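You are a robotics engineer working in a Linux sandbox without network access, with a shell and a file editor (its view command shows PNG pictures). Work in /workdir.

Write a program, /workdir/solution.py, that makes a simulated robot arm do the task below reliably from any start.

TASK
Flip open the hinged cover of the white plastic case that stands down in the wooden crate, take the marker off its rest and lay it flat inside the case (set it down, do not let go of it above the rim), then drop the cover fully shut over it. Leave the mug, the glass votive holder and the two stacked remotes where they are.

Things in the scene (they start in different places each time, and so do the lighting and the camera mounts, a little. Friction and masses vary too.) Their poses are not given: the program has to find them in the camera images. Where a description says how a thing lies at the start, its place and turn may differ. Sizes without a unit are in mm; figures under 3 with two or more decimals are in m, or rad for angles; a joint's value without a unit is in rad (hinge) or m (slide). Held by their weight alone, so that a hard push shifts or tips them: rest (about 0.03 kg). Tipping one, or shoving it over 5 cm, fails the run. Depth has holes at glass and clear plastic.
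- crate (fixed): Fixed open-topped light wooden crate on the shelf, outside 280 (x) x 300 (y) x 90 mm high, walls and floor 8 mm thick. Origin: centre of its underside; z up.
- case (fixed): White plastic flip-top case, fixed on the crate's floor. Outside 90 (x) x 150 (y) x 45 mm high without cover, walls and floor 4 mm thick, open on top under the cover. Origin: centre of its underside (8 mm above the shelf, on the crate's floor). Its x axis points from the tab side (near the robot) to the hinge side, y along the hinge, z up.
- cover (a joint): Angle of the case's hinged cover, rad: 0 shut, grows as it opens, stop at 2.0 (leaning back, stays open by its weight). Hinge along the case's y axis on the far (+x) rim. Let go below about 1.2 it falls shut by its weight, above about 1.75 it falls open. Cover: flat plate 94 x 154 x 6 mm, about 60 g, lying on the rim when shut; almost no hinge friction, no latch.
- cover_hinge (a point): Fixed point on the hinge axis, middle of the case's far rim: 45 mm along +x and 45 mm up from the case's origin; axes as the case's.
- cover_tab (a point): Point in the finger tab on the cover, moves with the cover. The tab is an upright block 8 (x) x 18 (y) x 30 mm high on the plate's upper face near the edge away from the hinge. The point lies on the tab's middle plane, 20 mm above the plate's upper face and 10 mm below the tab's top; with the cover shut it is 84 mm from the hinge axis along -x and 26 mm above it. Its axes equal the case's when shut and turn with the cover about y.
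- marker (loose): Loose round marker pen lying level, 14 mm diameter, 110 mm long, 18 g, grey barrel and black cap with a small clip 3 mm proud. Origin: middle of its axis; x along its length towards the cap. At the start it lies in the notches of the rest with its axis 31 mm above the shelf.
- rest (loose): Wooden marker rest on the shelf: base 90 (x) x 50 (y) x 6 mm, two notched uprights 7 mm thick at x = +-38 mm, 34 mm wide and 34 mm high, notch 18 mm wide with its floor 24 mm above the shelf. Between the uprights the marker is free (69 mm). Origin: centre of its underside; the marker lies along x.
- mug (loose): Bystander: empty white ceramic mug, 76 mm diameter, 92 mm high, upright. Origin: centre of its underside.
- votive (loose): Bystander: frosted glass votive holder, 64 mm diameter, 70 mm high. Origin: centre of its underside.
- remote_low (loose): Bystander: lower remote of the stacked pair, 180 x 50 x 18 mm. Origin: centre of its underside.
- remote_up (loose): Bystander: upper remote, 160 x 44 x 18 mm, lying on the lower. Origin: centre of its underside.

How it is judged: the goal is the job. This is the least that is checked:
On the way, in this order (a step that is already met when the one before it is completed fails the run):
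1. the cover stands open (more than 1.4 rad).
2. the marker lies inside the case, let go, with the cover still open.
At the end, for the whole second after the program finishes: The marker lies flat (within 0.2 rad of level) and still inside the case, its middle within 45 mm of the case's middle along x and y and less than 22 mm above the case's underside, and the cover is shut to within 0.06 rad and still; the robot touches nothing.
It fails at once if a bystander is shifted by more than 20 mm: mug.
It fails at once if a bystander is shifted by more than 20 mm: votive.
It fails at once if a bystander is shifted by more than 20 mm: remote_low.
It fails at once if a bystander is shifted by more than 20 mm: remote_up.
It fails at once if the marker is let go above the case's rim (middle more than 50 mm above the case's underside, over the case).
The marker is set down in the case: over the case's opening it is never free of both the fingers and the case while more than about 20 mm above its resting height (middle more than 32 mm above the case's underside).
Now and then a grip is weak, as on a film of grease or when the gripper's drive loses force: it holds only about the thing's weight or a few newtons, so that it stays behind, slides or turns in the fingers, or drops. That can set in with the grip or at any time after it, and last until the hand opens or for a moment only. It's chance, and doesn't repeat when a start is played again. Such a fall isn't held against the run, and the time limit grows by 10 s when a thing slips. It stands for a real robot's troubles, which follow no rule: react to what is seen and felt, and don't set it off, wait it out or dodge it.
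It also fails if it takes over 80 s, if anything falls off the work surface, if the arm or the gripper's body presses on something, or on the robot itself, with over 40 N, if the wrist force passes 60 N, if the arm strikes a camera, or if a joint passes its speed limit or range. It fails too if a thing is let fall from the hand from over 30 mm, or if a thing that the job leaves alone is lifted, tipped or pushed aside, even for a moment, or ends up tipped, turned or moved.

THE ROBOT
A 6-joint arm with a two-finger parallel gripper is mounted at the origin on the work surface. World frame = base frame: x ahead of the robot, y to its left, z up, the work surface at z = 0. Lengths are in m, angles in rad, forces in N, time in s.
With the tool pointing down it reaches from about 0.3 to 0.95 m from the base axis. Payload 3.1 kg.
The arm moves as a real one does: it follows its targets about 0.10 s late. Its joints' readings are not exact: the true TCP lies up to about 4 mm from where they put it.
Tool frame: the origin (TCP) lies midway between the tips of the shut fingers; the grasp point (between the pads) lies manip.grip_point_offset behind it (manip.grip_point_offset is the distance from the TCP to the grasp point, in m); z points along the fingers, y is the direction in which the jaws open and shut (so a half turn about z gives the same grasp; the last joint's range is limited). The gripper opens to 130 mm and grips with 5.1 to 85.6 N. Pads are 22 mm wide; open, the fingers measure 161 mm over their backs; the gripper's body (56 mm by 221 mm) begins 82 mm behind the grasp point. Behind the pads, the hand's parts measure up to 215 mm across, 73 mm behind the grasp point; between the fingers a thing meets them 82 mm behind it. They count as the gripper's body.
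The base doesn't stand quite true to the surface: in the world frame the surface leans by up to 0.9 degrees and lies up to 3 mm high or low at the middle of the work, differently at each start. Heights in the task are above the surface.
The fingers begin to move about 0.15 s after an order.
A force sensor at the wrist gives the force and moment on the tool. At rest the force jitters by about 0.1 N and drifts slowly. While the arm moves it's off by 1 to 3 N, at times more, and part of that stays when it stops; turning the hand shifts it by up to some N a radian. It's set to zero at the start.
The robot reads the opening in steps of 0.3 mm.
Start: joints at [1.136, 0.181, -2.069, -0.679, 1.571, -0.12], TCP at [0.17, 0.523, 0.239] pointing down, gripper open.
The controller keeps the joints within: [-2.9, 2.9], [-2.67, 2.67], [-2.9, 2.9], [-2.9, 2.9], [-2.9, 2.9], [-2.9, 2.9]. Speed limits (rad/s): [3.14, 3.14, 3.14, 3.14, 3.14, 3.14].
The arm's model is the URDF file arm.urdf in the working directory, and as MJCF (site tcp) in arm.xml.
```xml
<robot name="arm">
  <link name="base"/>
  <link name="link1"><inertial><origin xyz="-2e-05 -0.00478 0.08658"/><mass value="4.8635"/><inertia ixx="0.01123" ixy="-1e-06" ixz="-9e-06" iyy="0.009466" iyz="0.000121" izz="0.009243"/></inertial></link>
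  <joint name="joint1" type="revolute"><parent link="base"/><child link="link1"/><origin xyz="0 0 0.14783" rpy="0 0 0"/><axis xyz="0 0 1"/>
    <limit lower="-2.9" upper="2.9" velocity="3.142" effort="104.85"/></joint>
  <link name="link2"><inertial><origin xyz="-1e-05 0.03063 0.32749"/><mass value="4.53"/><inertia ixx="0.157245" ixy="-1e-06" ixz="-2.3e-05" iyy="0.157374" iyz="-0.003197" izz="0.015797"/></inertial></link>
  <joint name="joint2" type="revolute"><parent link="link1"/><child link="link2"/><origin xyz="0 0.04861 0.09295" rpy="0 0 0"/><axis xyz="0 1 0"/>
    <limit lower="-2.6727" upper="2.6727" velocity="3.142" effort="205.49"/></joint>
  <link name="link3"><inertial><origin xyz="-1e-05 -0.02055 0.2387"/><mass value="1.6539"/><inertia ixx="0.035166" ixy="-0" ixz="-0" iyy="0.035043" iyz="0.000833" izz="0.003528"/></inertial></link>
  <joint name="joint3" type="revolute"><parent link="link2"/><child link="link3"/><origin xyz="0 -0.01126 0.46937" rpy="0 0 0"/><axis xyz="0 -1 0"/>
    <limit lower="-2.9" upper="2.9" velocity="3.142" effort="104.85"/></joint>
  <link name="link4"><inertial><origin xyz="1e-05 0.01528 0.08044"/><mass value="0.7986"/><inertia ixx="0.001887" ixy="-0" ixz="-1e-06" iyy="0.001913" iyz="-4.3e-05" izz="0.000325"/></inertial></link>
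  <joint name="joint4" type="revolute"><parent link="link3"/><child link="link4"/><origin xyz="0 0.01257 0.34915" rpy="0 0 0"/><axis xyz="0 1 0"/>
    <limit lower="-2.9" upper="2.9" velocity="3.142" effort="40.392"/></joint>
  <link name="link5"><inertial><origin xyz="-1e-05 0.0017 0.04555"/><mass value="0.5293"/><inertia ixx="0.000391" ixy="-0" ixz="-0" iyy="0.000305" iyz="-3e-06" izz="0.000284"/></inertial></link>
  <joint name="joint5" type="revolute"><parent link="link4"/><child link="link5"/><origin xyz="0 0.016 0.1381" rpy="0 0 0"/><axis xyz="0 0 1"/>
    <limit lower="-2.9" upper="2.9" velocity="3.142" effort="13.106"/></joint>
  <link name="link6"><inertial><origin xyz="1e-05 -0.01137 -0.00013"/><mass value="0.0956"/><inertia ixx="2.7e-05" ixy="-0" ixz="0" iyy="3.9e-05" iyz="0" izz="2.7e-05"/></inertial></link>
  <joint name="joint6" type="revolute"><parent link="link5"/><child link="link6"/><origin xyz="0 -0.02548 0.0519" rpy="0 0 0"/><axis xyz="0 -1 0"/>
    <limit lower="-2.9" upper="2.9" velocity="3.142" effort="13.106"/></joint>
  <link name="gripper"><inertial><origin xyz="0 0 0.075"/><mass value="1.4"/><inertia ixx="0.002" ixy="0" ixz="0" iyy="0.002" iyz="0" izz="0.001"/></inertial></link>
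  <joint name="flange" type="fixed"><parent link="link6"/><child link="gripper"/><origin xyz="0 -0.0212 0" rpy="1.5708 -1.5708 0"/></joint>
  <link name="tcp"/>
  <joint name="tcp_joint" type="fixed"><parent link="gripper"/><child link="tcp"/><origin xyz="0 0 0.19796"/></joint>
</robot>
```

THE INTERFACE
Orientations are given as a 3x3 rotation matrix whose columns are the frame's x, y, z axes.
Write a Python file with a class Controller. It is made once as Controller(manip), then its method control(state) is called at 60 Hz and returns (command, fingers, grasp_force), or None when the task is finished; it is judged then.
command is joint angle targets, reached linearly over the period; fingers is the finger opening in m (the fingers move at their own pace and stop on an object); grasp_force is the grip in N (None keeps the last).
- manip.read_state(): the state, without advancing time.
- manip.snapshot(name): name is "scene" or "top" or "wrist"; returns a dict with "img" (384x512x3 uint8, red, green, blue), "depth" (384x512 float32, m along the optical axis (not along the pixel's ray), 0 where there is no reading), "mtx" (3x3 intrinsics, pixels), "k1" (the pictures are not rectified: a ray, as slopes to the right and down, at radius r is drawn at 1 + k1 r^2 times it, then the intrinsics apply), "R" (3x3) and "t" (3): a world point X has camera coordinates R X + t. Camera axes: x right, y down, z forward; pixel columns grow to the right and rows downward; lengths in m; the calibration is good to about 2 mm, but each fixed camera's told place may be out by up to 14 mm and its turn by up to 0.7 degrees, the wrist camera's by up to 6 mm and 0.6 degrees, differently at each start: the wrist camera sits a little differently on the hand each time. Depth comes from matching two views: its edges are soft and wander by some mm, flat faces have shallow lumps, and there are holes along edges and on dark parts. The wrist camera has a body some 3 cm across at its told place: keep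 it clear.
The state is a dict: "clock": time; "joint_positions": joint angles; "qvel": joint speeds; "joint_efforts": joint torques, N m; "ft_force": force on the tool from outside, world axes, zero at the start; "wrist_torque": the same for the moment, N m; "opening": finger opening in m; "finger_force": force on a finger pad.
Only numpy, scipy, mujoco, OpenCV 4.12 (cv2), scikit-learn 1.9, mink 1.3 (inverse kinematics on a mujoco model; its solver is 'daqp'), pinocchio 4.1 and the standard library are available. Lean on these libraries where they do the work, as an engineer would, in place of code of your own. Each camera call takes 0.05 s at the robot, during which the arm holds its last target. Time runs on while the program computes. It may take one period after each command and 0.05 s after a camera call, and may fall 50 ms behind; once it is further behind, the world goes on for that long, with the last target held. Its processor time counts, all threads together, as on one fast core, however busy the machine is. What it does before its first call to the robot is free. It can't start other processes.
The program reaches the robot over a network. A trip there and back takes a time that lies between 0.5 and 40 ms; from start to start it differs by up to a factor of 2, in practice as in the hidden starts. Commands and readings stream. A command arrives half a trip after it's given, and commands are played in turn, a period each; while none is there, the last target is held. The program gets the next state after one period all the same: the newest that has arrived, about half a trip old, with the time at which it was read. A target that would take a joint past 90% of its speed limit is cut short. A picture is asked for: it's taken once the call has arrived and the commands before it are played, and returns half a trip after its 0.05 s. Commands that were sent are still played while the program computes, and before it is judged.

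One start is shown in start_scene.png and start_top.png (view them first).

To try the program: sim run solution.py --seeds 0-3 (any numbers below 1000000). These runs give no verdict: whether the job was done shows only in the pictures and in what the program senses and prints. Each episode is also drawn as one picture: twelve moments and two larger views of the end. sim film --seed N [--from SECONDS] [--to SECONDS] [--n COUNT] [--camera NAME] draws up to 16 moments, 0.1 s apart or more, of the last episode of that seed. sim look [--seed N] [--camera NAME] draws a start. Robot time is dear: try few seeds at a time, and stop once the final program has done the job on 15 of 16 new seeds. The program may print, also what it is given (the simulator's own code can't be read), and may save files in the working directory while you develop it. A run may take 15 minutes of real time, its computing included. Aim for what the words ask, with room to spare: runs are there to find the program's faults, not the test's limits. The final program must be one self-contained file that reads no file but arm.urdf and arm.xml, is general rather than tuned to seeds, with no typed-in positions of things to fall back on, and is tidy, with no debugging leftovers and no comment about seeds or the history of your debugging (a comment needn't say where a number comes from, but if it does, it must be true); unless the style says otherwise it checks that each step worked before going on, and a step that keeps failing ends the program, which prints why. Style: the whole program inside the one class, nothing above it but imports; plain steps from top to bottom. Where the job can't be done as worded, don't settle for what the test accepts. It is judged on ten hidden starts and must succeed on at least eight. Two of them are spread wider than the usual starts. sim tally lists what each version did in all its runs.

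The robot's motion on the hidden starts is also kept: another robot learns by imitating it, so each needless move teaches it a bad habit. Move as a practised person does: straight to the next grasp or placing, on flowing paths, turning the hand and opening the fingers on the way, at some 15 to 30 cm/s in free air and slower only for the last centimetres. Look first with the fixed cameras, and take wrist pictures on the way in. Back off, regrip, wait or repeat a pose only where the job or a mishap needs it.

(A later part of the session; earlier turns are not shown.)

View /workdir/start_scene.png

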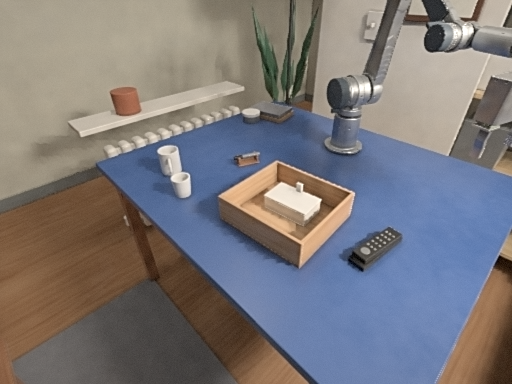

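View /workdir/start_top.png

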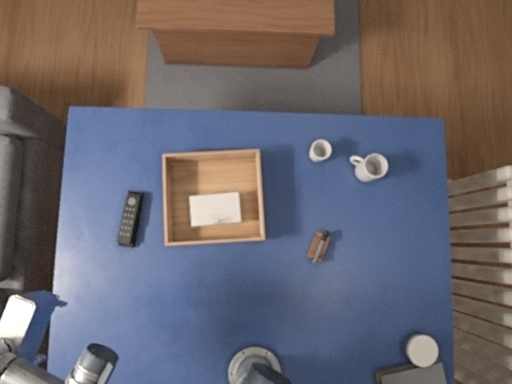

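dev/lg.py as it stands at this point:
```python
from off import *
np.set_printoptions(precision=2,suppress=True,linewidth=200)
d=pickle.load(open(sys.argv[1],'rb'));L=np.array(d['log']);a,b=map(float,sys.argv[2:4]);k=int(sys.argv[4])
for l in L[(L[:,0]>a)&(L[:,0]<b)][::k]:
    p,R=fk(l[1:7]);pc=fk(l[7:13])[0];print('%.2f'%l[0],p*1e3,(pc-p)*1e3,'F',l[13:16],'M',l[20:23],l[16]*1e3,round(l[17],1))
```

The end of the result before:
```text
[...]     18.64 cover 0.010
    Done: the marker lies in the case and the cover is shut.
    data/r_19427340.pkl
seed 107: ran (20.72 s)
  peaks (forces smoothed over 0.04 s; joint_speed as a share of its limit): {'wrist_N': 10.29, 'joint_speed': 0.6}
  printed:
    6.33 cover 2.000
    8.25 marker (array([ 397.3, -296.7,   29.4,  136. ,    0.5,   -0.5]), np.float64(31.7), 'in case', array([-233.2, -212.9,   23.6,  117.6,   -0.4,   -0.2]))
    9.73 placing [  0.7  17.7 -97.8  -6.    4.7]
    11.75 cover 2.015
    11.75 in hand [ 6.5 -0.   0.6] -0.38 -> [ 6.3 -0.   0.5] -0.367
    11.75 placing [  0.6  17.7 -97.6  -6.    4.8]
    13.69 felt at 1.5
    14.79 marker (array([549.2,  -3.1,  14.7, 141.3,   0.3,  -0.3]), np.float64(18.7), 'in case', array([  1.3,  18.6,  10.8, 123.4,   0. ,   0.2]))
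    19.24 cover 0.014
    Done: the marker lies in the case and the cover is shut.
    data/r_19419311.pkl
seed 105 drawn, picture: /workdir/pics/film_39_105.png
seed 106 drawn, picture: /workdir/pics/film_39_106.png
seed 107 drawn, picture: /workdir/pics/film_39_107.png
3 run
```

```bash
cd /workdir; python dev/lg.py data/r_19427340.pkl 8.4 11.1 5; sim film --seed 106 --from 8.6 --to 10.9 --n 12 --camera wrist
```

View /workdir/pics/part_6_106.png

```text
8.41 [ 439.92 -240.57   37.43] [-1.74  1.63 -9.94] F [ 3.25 -2.24  0.5 ] M [-0.06  0.24 -0.03] 32.0 0.0
8.49 [ 439.89 -239.99   30.93] [-1.71  1.06 -6.65] F [ 0.61 -0.07 -0.13] M [0.13 0.44 0.02] 32.0 0.0
8.57 [ 439.5  -239.74   26.48] [-1.32  0.82 -3.49] F [ 0.31 -0.69 -0.42] M [0.09 0.47 0.01] 32.0 0.0
8.66 [ 439.14 -239.36   24.06] [-0.97  0.44 -1.23] F [ 0.31 -0.28 -0.06] M [0.11 0.47 0.01] 32.0 0.0
8.74 [ 438.96 -239.3    23.28] [-0.79  0.39 -0.45] F [ 0.33 -0.21  0.38] M [0.1  0.46 0.01] 31.487999999999996 0.0
8.82 [ 438.94 -239.41   23.22] [-0.77  0.49 -0.39] F [ 0.23 -0.43  0.47] M [0.09 0.45 0.  ] 15.616 0.0
8.91 [ 438.92 -239.49   23.22] [-0.75  0.57 -0.37] F [ 0.24 -0.27  0.45] M [0.11 0.44 0.01] 13.312 15.0
8.99 [ 438.93 -239.49   23.21] [-0.75  0.56  0.61] F [ 0.32 -0.19  0.69] M [0.12 0.43 0.02] 13.312 15.0
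9.07 [ 438.88 -239.51   23.21] [-0.67  0.55  4.85] F [ 0.61 -0.44  0.43] M [0.08 0.4  0.02] 13.312 15.0
9.16 [ 438.55 -239.33   25.04] [-0.26  0.3  11.81] F [ 0.32 -0.02 -0.27] M [0.11 0.49 0.01] 13.824 2.7
9.24 [ 438.29 -239.14   30.91] [ 0.1   0.03 19.03] F [ 0.52 -0.08 -0.84] M [0.12 0.49 0.01] 13.312 15.0
9.32 [ 438.39 -239.26   41.53] [ 0.04  0.12 24.24] F [ 0.35  0.2  -1.26] M [0.11 0.49 0.01] 13.312 15.0
9.41 [ 438.59 -239.44   55.91] [-0.14  0.36 26.22] F [ 0.66 -0.2  -0.23] M [0.1  0.47 0.01] 13.312 15.0
9.49 [ 438.11 -239.     71.9 ] [ 1.48  2.56 25.39] F [ 1.86 -0.86  0.01] M [ 0.05  0.39 -0.  ] 13.312 15.0
9.57 [ 436.85 -237.55   87.48] [ 7.67 12.32 20.72] F [ 0.66 -0.61  1.21] M [0.05 0.38 0.01] 13.312 15.0
9.66 [ 438.89 -232.77  101.11] [13.83 27.42 13.78] F [ 0.42 -1.88  0.1 ] M [-0.01  0.42 -0.03] 13.312 15.0
9.74 [ 445.49 -218.45  110.38] [15.48 35.85  9.79] F [ 0.52 -1.06  0.47] M [-0.    0.45 -0.04] 13.312 15.0
9.82 [ 453.6  -197.53  116.16] [14.5  38.05  8.92] F [ 1.22 -0.38  0.21] M [0.12 0.42 0.  ] 13.312 15.0
9.91 [ 461.1  -174.43  120.9 ] [12.97 38.32  8.62] F [ 1.39 -0.96  0.44] M [0.14 0.39 0.01] 13.312 15.0
9.99 [ 467.05 -149.68  124.85] [11.83 37.16  8.54] F [ 0.08 -0.8   0.17] M [0.17 0.42 0.01] 13.312 15.0
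10.07 [ 472.85 -124.85  128.79] [ 9.68 36.05  7.83] F [ 1.38 -0.38  0.5 ] M [0.19 0.38 0.  ] 13.312 15.0
10.16 [ 477.02 -101.39  132.21] [ 7.98 36.4   6.92] F [0.95 0.4  0.04] M [0.23 0.35 0.02] 13.312 15.0
10.24 [480.06 -77.83 135.  ] [ 6.25 36.69  5.92] F [ 0.58 -0.16  0.68] M [0.25 0.34 0.02] 13.312 15.0
10.32 [481.93 -54.19 137.06] [ 4.53 36.88  4.9 ] F [ 0.15 -0.24  0.12] M [0.28 0.31 0.01] 13.312 15.0
10.41 [482.63 -30.58 138.38] [ 2.8  37.    3.92] F [ 1.27 -0.95  0.72] M [0.31 0.29 0.02] 13.312 15.0
10.49 [482.2   -7.05 139.  ] [ 1.06 37.07  2.98] F [ 0.52 -0.89  0.47] M [0.32 0.27 0.02] 13.312 15.0
10.57 [480.6   16.4  138.92] [-0.66 37.02  2.16] F [ 0.44 -0.31  0.37] M [0.34 0.25 0.02] 13.312 15.0
10.66 [477.86  39.67 138.24] [-2.37 36.9   1.46] F [ 1.15 -0.5   0.35] M [0.36 0.22 0.02] 13.312 15.0
10.74 [473.99  62.73 137.02] [-4.08 36.67  0.91] F [ 1.81 -1.1   0.04] M [0.38 0.2  0.03] 13.312 15.0
10.82 [469.03  85.49 135.38] [-5.31 34.76  0.36] F [ 0.58 -1.79  0.6 ] M [0.4  0.18 0.02] 13.312 15.0
10.91 [463.21 107.43 133.5 ] [-3.95 25.89 -1.29] F [ 0.23 -0.21  0.03] M [0.48 0.17 0.02] 13.312 15.0
10.99 [457.88 124.9  131.05] [ 0.02 12.25 -4.11] F [0.19 1.23 0.62] M [0.57 0.16 0.03] 13.312 15.0
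11.07 [455.07 133.97 128.09] [ 2.76  3.36 -7.08] F [0.14 0.86 1.05] M [0.53 0.14 0.02] 13.312 15.0
picture: /workdir/pics/part_6_106.png
```

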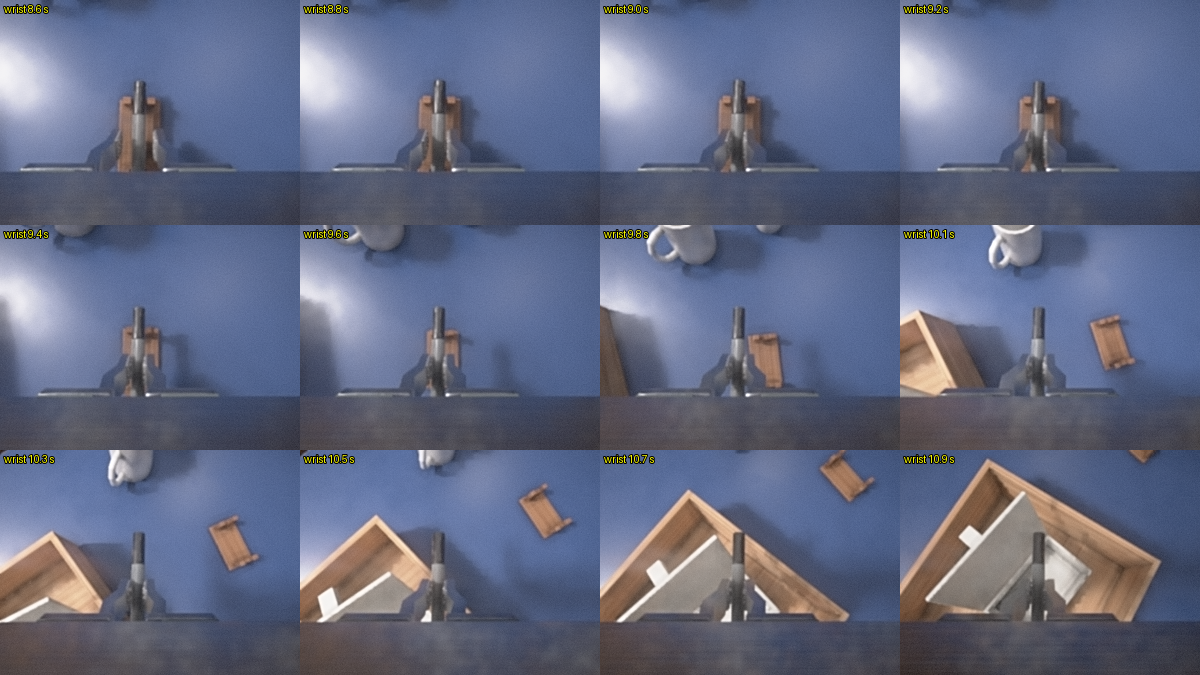

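```bash
cd /workdir; awk 'length>120{print FILENAME": "FNR}' solution.py; sim run solution.py --seeds 200-207 | grep -v drawn
```

```text
seed 200: ran (20.92 s)
  peaks (forces smoothed over 0.04 s; joint_speed as a share of its limit): {'wrist_N': 12.14, 'joint_speed': 0.44}
  printed:
    Done: the marker lies in the case and the cover is shut.
seed 201: ran (22.94 s)
  peaks (forces smoothed over 0.04 s; joint_speed as a share of its limit): {'wrist_N': 16.15, 'joint_speed': 0.48}
  printed:
    Try 1 to lay the marker in the case failed: it slipped out of the fingers
    Done: the marker lies in the case and the cover is shut.
seed 202: ran (21.15 s)
  peaks (forces smoothed over 0.04 s; joint_speed as a share of its limit): {'wrist_N': 9.6, 'joint_speed': 0.47}
  printed:
    Done: the marker lies in the case and the cover is shut.
seed 203: ran (20.11 s)
  peaks (forces smoothed over 0.04 s; joint_speed as a share of its limit): {'wrist_N': 9.25, 'joint_speed': 0.45}
  printed:
    Done: the marker lies in the case and the cover is shut.
seed 204: ran (19.52 s)
  peaks (forces smoothed over 0.04 s; joint_speed as a share of its limit): {'wrist_N': 15.71, 'joint_speed': 0.52}
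  printed:
    Done: the marker lies in the case and the cover is shut.
seed 205: ran (20.49 s)
  peaks (forces smoothed over 0.04 s; joint_speed as a share of its limit): {'wrist_N': 9.29, 'joint_speed': 0.56}
  printed:
    Done: the marker lies in the case and the cover is shut.
seed 206: ran (20.5 s)
  peaks (forces smoothed over 0.04 s; joint_speed as a share of its limit): {'wrist_N': 10.02, 'joint_speed': 0.48}
  printed:
    Done: the marker lies in the case and the cover is shut.
seed 207: ran (20.54 s)
  peaks (forces smoothed over 0.04 s; joint_speed as a share of its limit): {'wrist_N': 9.84, 'joint_speed': 0.55}
  printed:
    Done: the marker lies in the case and the cover is shut.
8 run
```

```bash
cd /workdir; sim run solution.py --seeds 208-215 | grep -v drawn; python - <<'E'
import cv2,glob,numpy as np
for n,rs in(('m',range(200,208)),('m2',range(208,216))):
    o=[]
    for s in rs:
        im=cv2.imread(sorted(glob.glob(f'pics/film_*_{s}.png'))[-1])
        a=im[:225,:300];b=im[450:675,900:1200]
        o.append(np.hstack([a,b,cv2.resize(im[675:,:600],(300,225),interpolation=3),cv2.resize(im[790:1015,750:1150],(400,225))]))
    cv2.imwrite(n+'.png',np.vstack(o))
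E
```

View /workdir/m.png

View /workdir/m2.png

```text
seed 208: ran (21.63 s)
  peaks (forces smoothed over 0.04 s; joint_speed as a share of its limit): {'wrist_N': 12.02, 'joint_speed': 0.43}
  printed:
    Done: the marker lies in the case and the cover is shut.
seed 209: ran (20.26 s)
  peaks (forces smoothed over 0.04 s; joint_speed as a share of its limit): {'wrist_N': 8.43, 'joint_speed': 0.43}
  printed:
    Done: the marker lies in the case and the cover is shut.
seed 210: ran (20.57 s)
  peaks (forces smoothed over 0.04 s; joint_speed as a share of its limit): {'wrist_N': 14.92, 'joint_speed': 0.44}
  printed:
    Done: the marker lies in the case and the cover is shut.
seed 211: ran (20.13 s)
  peaks (forces smoothed over 0.04 s; joint_speed as a share of its limit): {'wrist_N': 11.57, 'joint_speed': 0.44}
  printed:
    Done: the marker lies in the case and the cover is shut.
seed 212: ran (23.4 s)
  peaks (forces smoothed over 0.04 s; joint_speed as a share of its limit): {'wrist_N': 7.62, 'joint_speed': 0.53}
  printed:
    Try 1 to lay the marker in the case failed: it slipped out of the fingers
    Done: the marker lies in the case and the cover is shut.
seed 213: ran (19.8 s)
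  peaks (forces smoothed over 0.04 s; joint_speed as a share of its limit): {'wrist_N': 9.08, 'joint_speed': 0.51}
  printed:
    Done: the marker lies in the case and the cover is shut.
seed 214: ran (20.15 s)
  peaks (forces smoothed over 0.04 s; joint_speed as a share of its limit): {'wrist_N': 12.88, 'joint_speed': 0.42}
  printed:
    Done: the marker lies in the case and the cover is shut.
seed 215: ran (19.96 s)
  peaks (forces smoothed over 0.04 s; joint_speed as a share of its limit): {'wrist_N': 8.4, 'joint_speed': 0.67}
  printed:
    Done: the marker lies in the case and the cover is shut.
8 run
```

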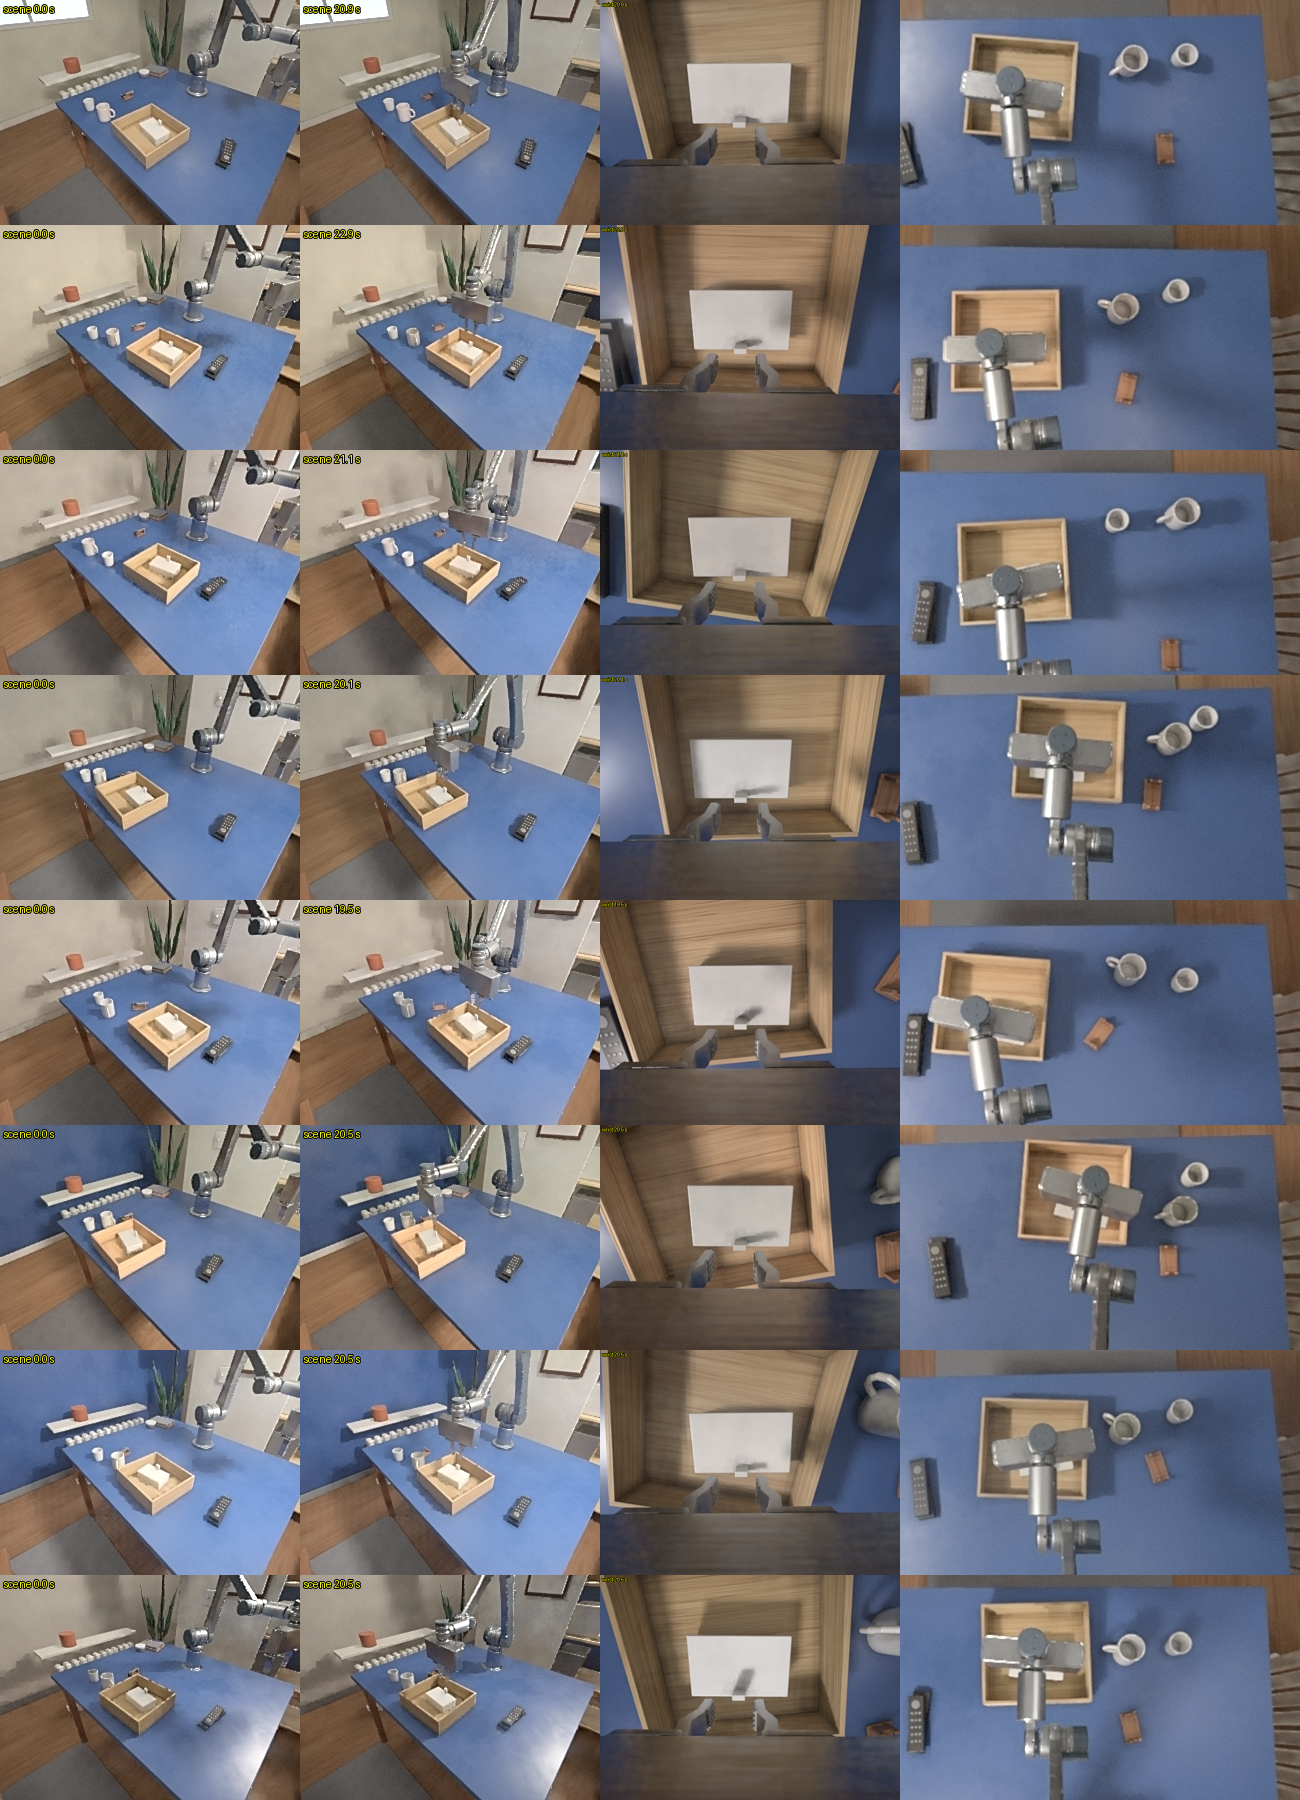

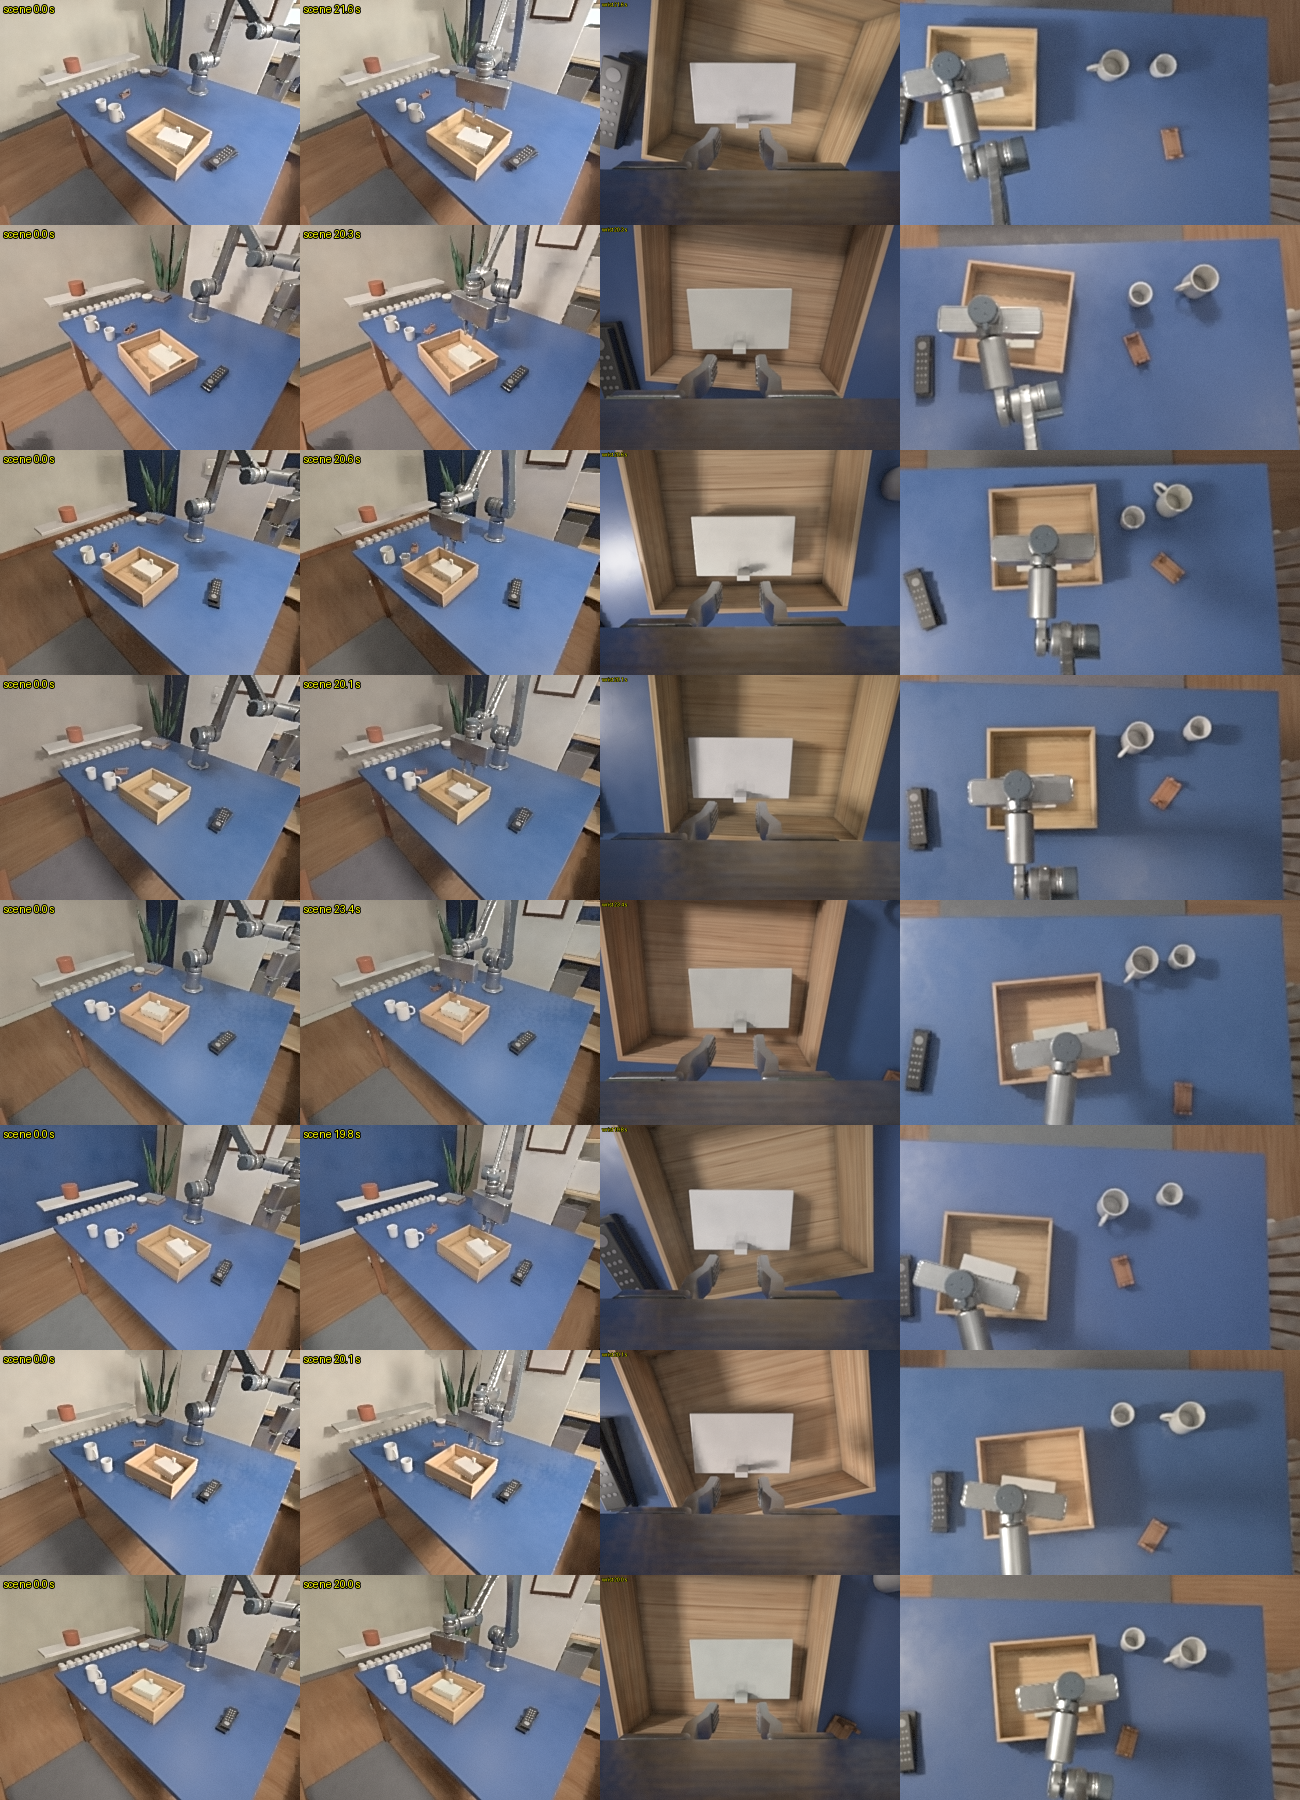

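```bash
cd /workdir; grep -n -i -e print -e dbg -e seed -e 'open(' solution.py; sim tally | tail -30; a=$(sim film --seed 201 --from 8.6 --to 17.4 --n 12 --camera wrist | cut -d' ' -f2); b=$(sim film --seed 212 --from 8.8 --to 17.6 --n 12 --camera wrist| cut -d' ' -f2); python -c "
import cv2,numpy as np;cv2.imwrite('m.png',np.vstack([cv2.imread('$a'),cv2.imread('$b')]))"
```

View /workdir/m.png

```text
72:            print(f"Stopped: {why}")
83:        print("Done: the marker lies in the case and the cover is shut.")
90:                print(f"Try {attempt + 1} to {name} failed: {why}")
versions 1-2: 14 runs
version 3, dev/traced.py: 1 runs, on seeds 0; peak wrist force 12 N, highest fall 0 mm, largest shift of a thing to be left alone 0 mm
version 4, dev/traced.py: 2 runs, on seeds 0-1; peak wrist force 30 N, highest fall 1 mm, largest shift of a thing to be left alone 0 mm
version 5, dev/traced.py: 4 runs, on seeds 1-4; peak wrist force 18 N, highest fall 0 mm, largest shift of a thing to be left alone 0 mm
version 6, dev/traced.py: 1 runs, on seeds 5; peak wrist force 13 N, highest fall 69 mm, largest shift of a thing to be left alone 0 mm
version 7, dev/traced.py: 2 runs, on seeds 7-8; peak wrist force 16 N, highest fall 44 mm, largest shift of a thing to be left alone 1 mm
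version 8, dev/traced.py: 1 runs, on seeds 9; peak wrist force 14 N, highest fall 82 mm, largest shift of a thing to be left alone 0 mm
version 9, dev/traced.py: 1 runs, on seeds 3; peak wrist force 13 N, highest fall 0 mm, largest shift of a thing to be left alone 0 mm
version 10, dev/traced.py: 1 runs, on seeds 3; peak wrist force 10 N, highest fall 0 mm, largest shift of a thing to be left alone 0 mm
version 11, dev/traced.py: 1 runs, on seeds 3; peak wrist force 10 N, highest fall 1 mm, largest shift of a thing to be left alone 0 mm
version 12, solution.py: 8 runs, on seeds 100-107; peak wrist force 14 N, highest fall 7 mm, largest shift of a thing to be left alone 1 mm
version 13, dev/traced.py: 3 runs, on seeds 105-107; peak wrist force 11 N, highest fall 0 mm, largest shift of a thing to be left alone 0 mm
version 14, solution.py as it stands: 16 runs, on seeds 200-215; peak wrist force 16 N, highest fall 0 mm, largest shift of a thing to be left alone 2 mm
```

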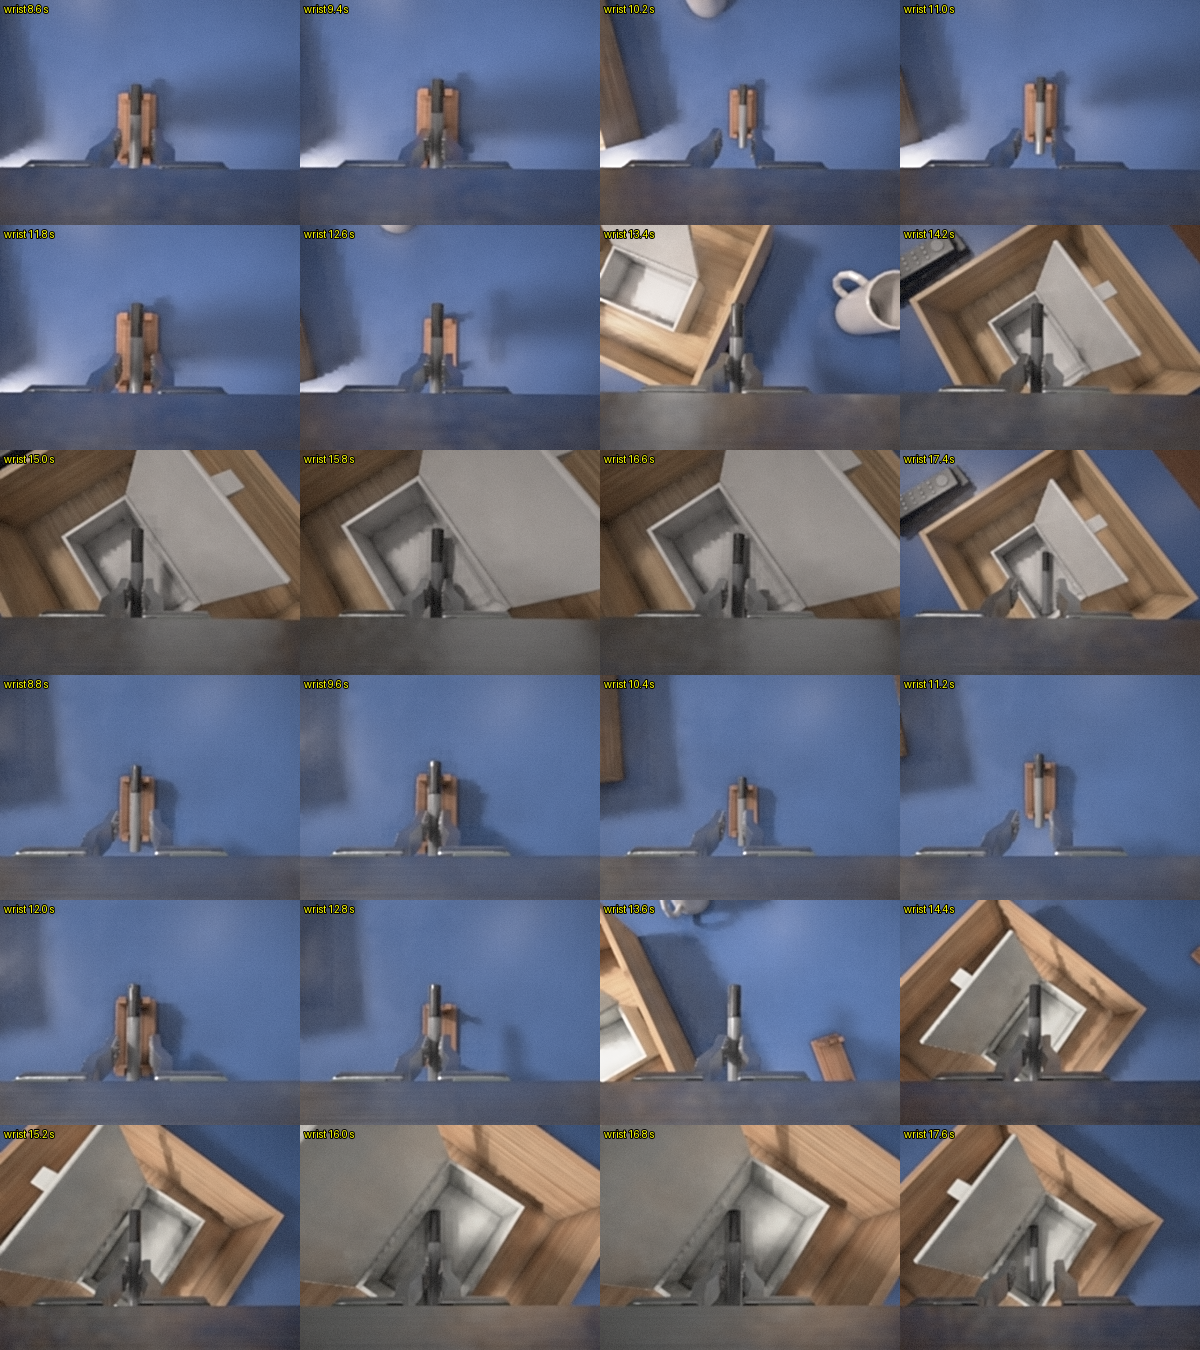

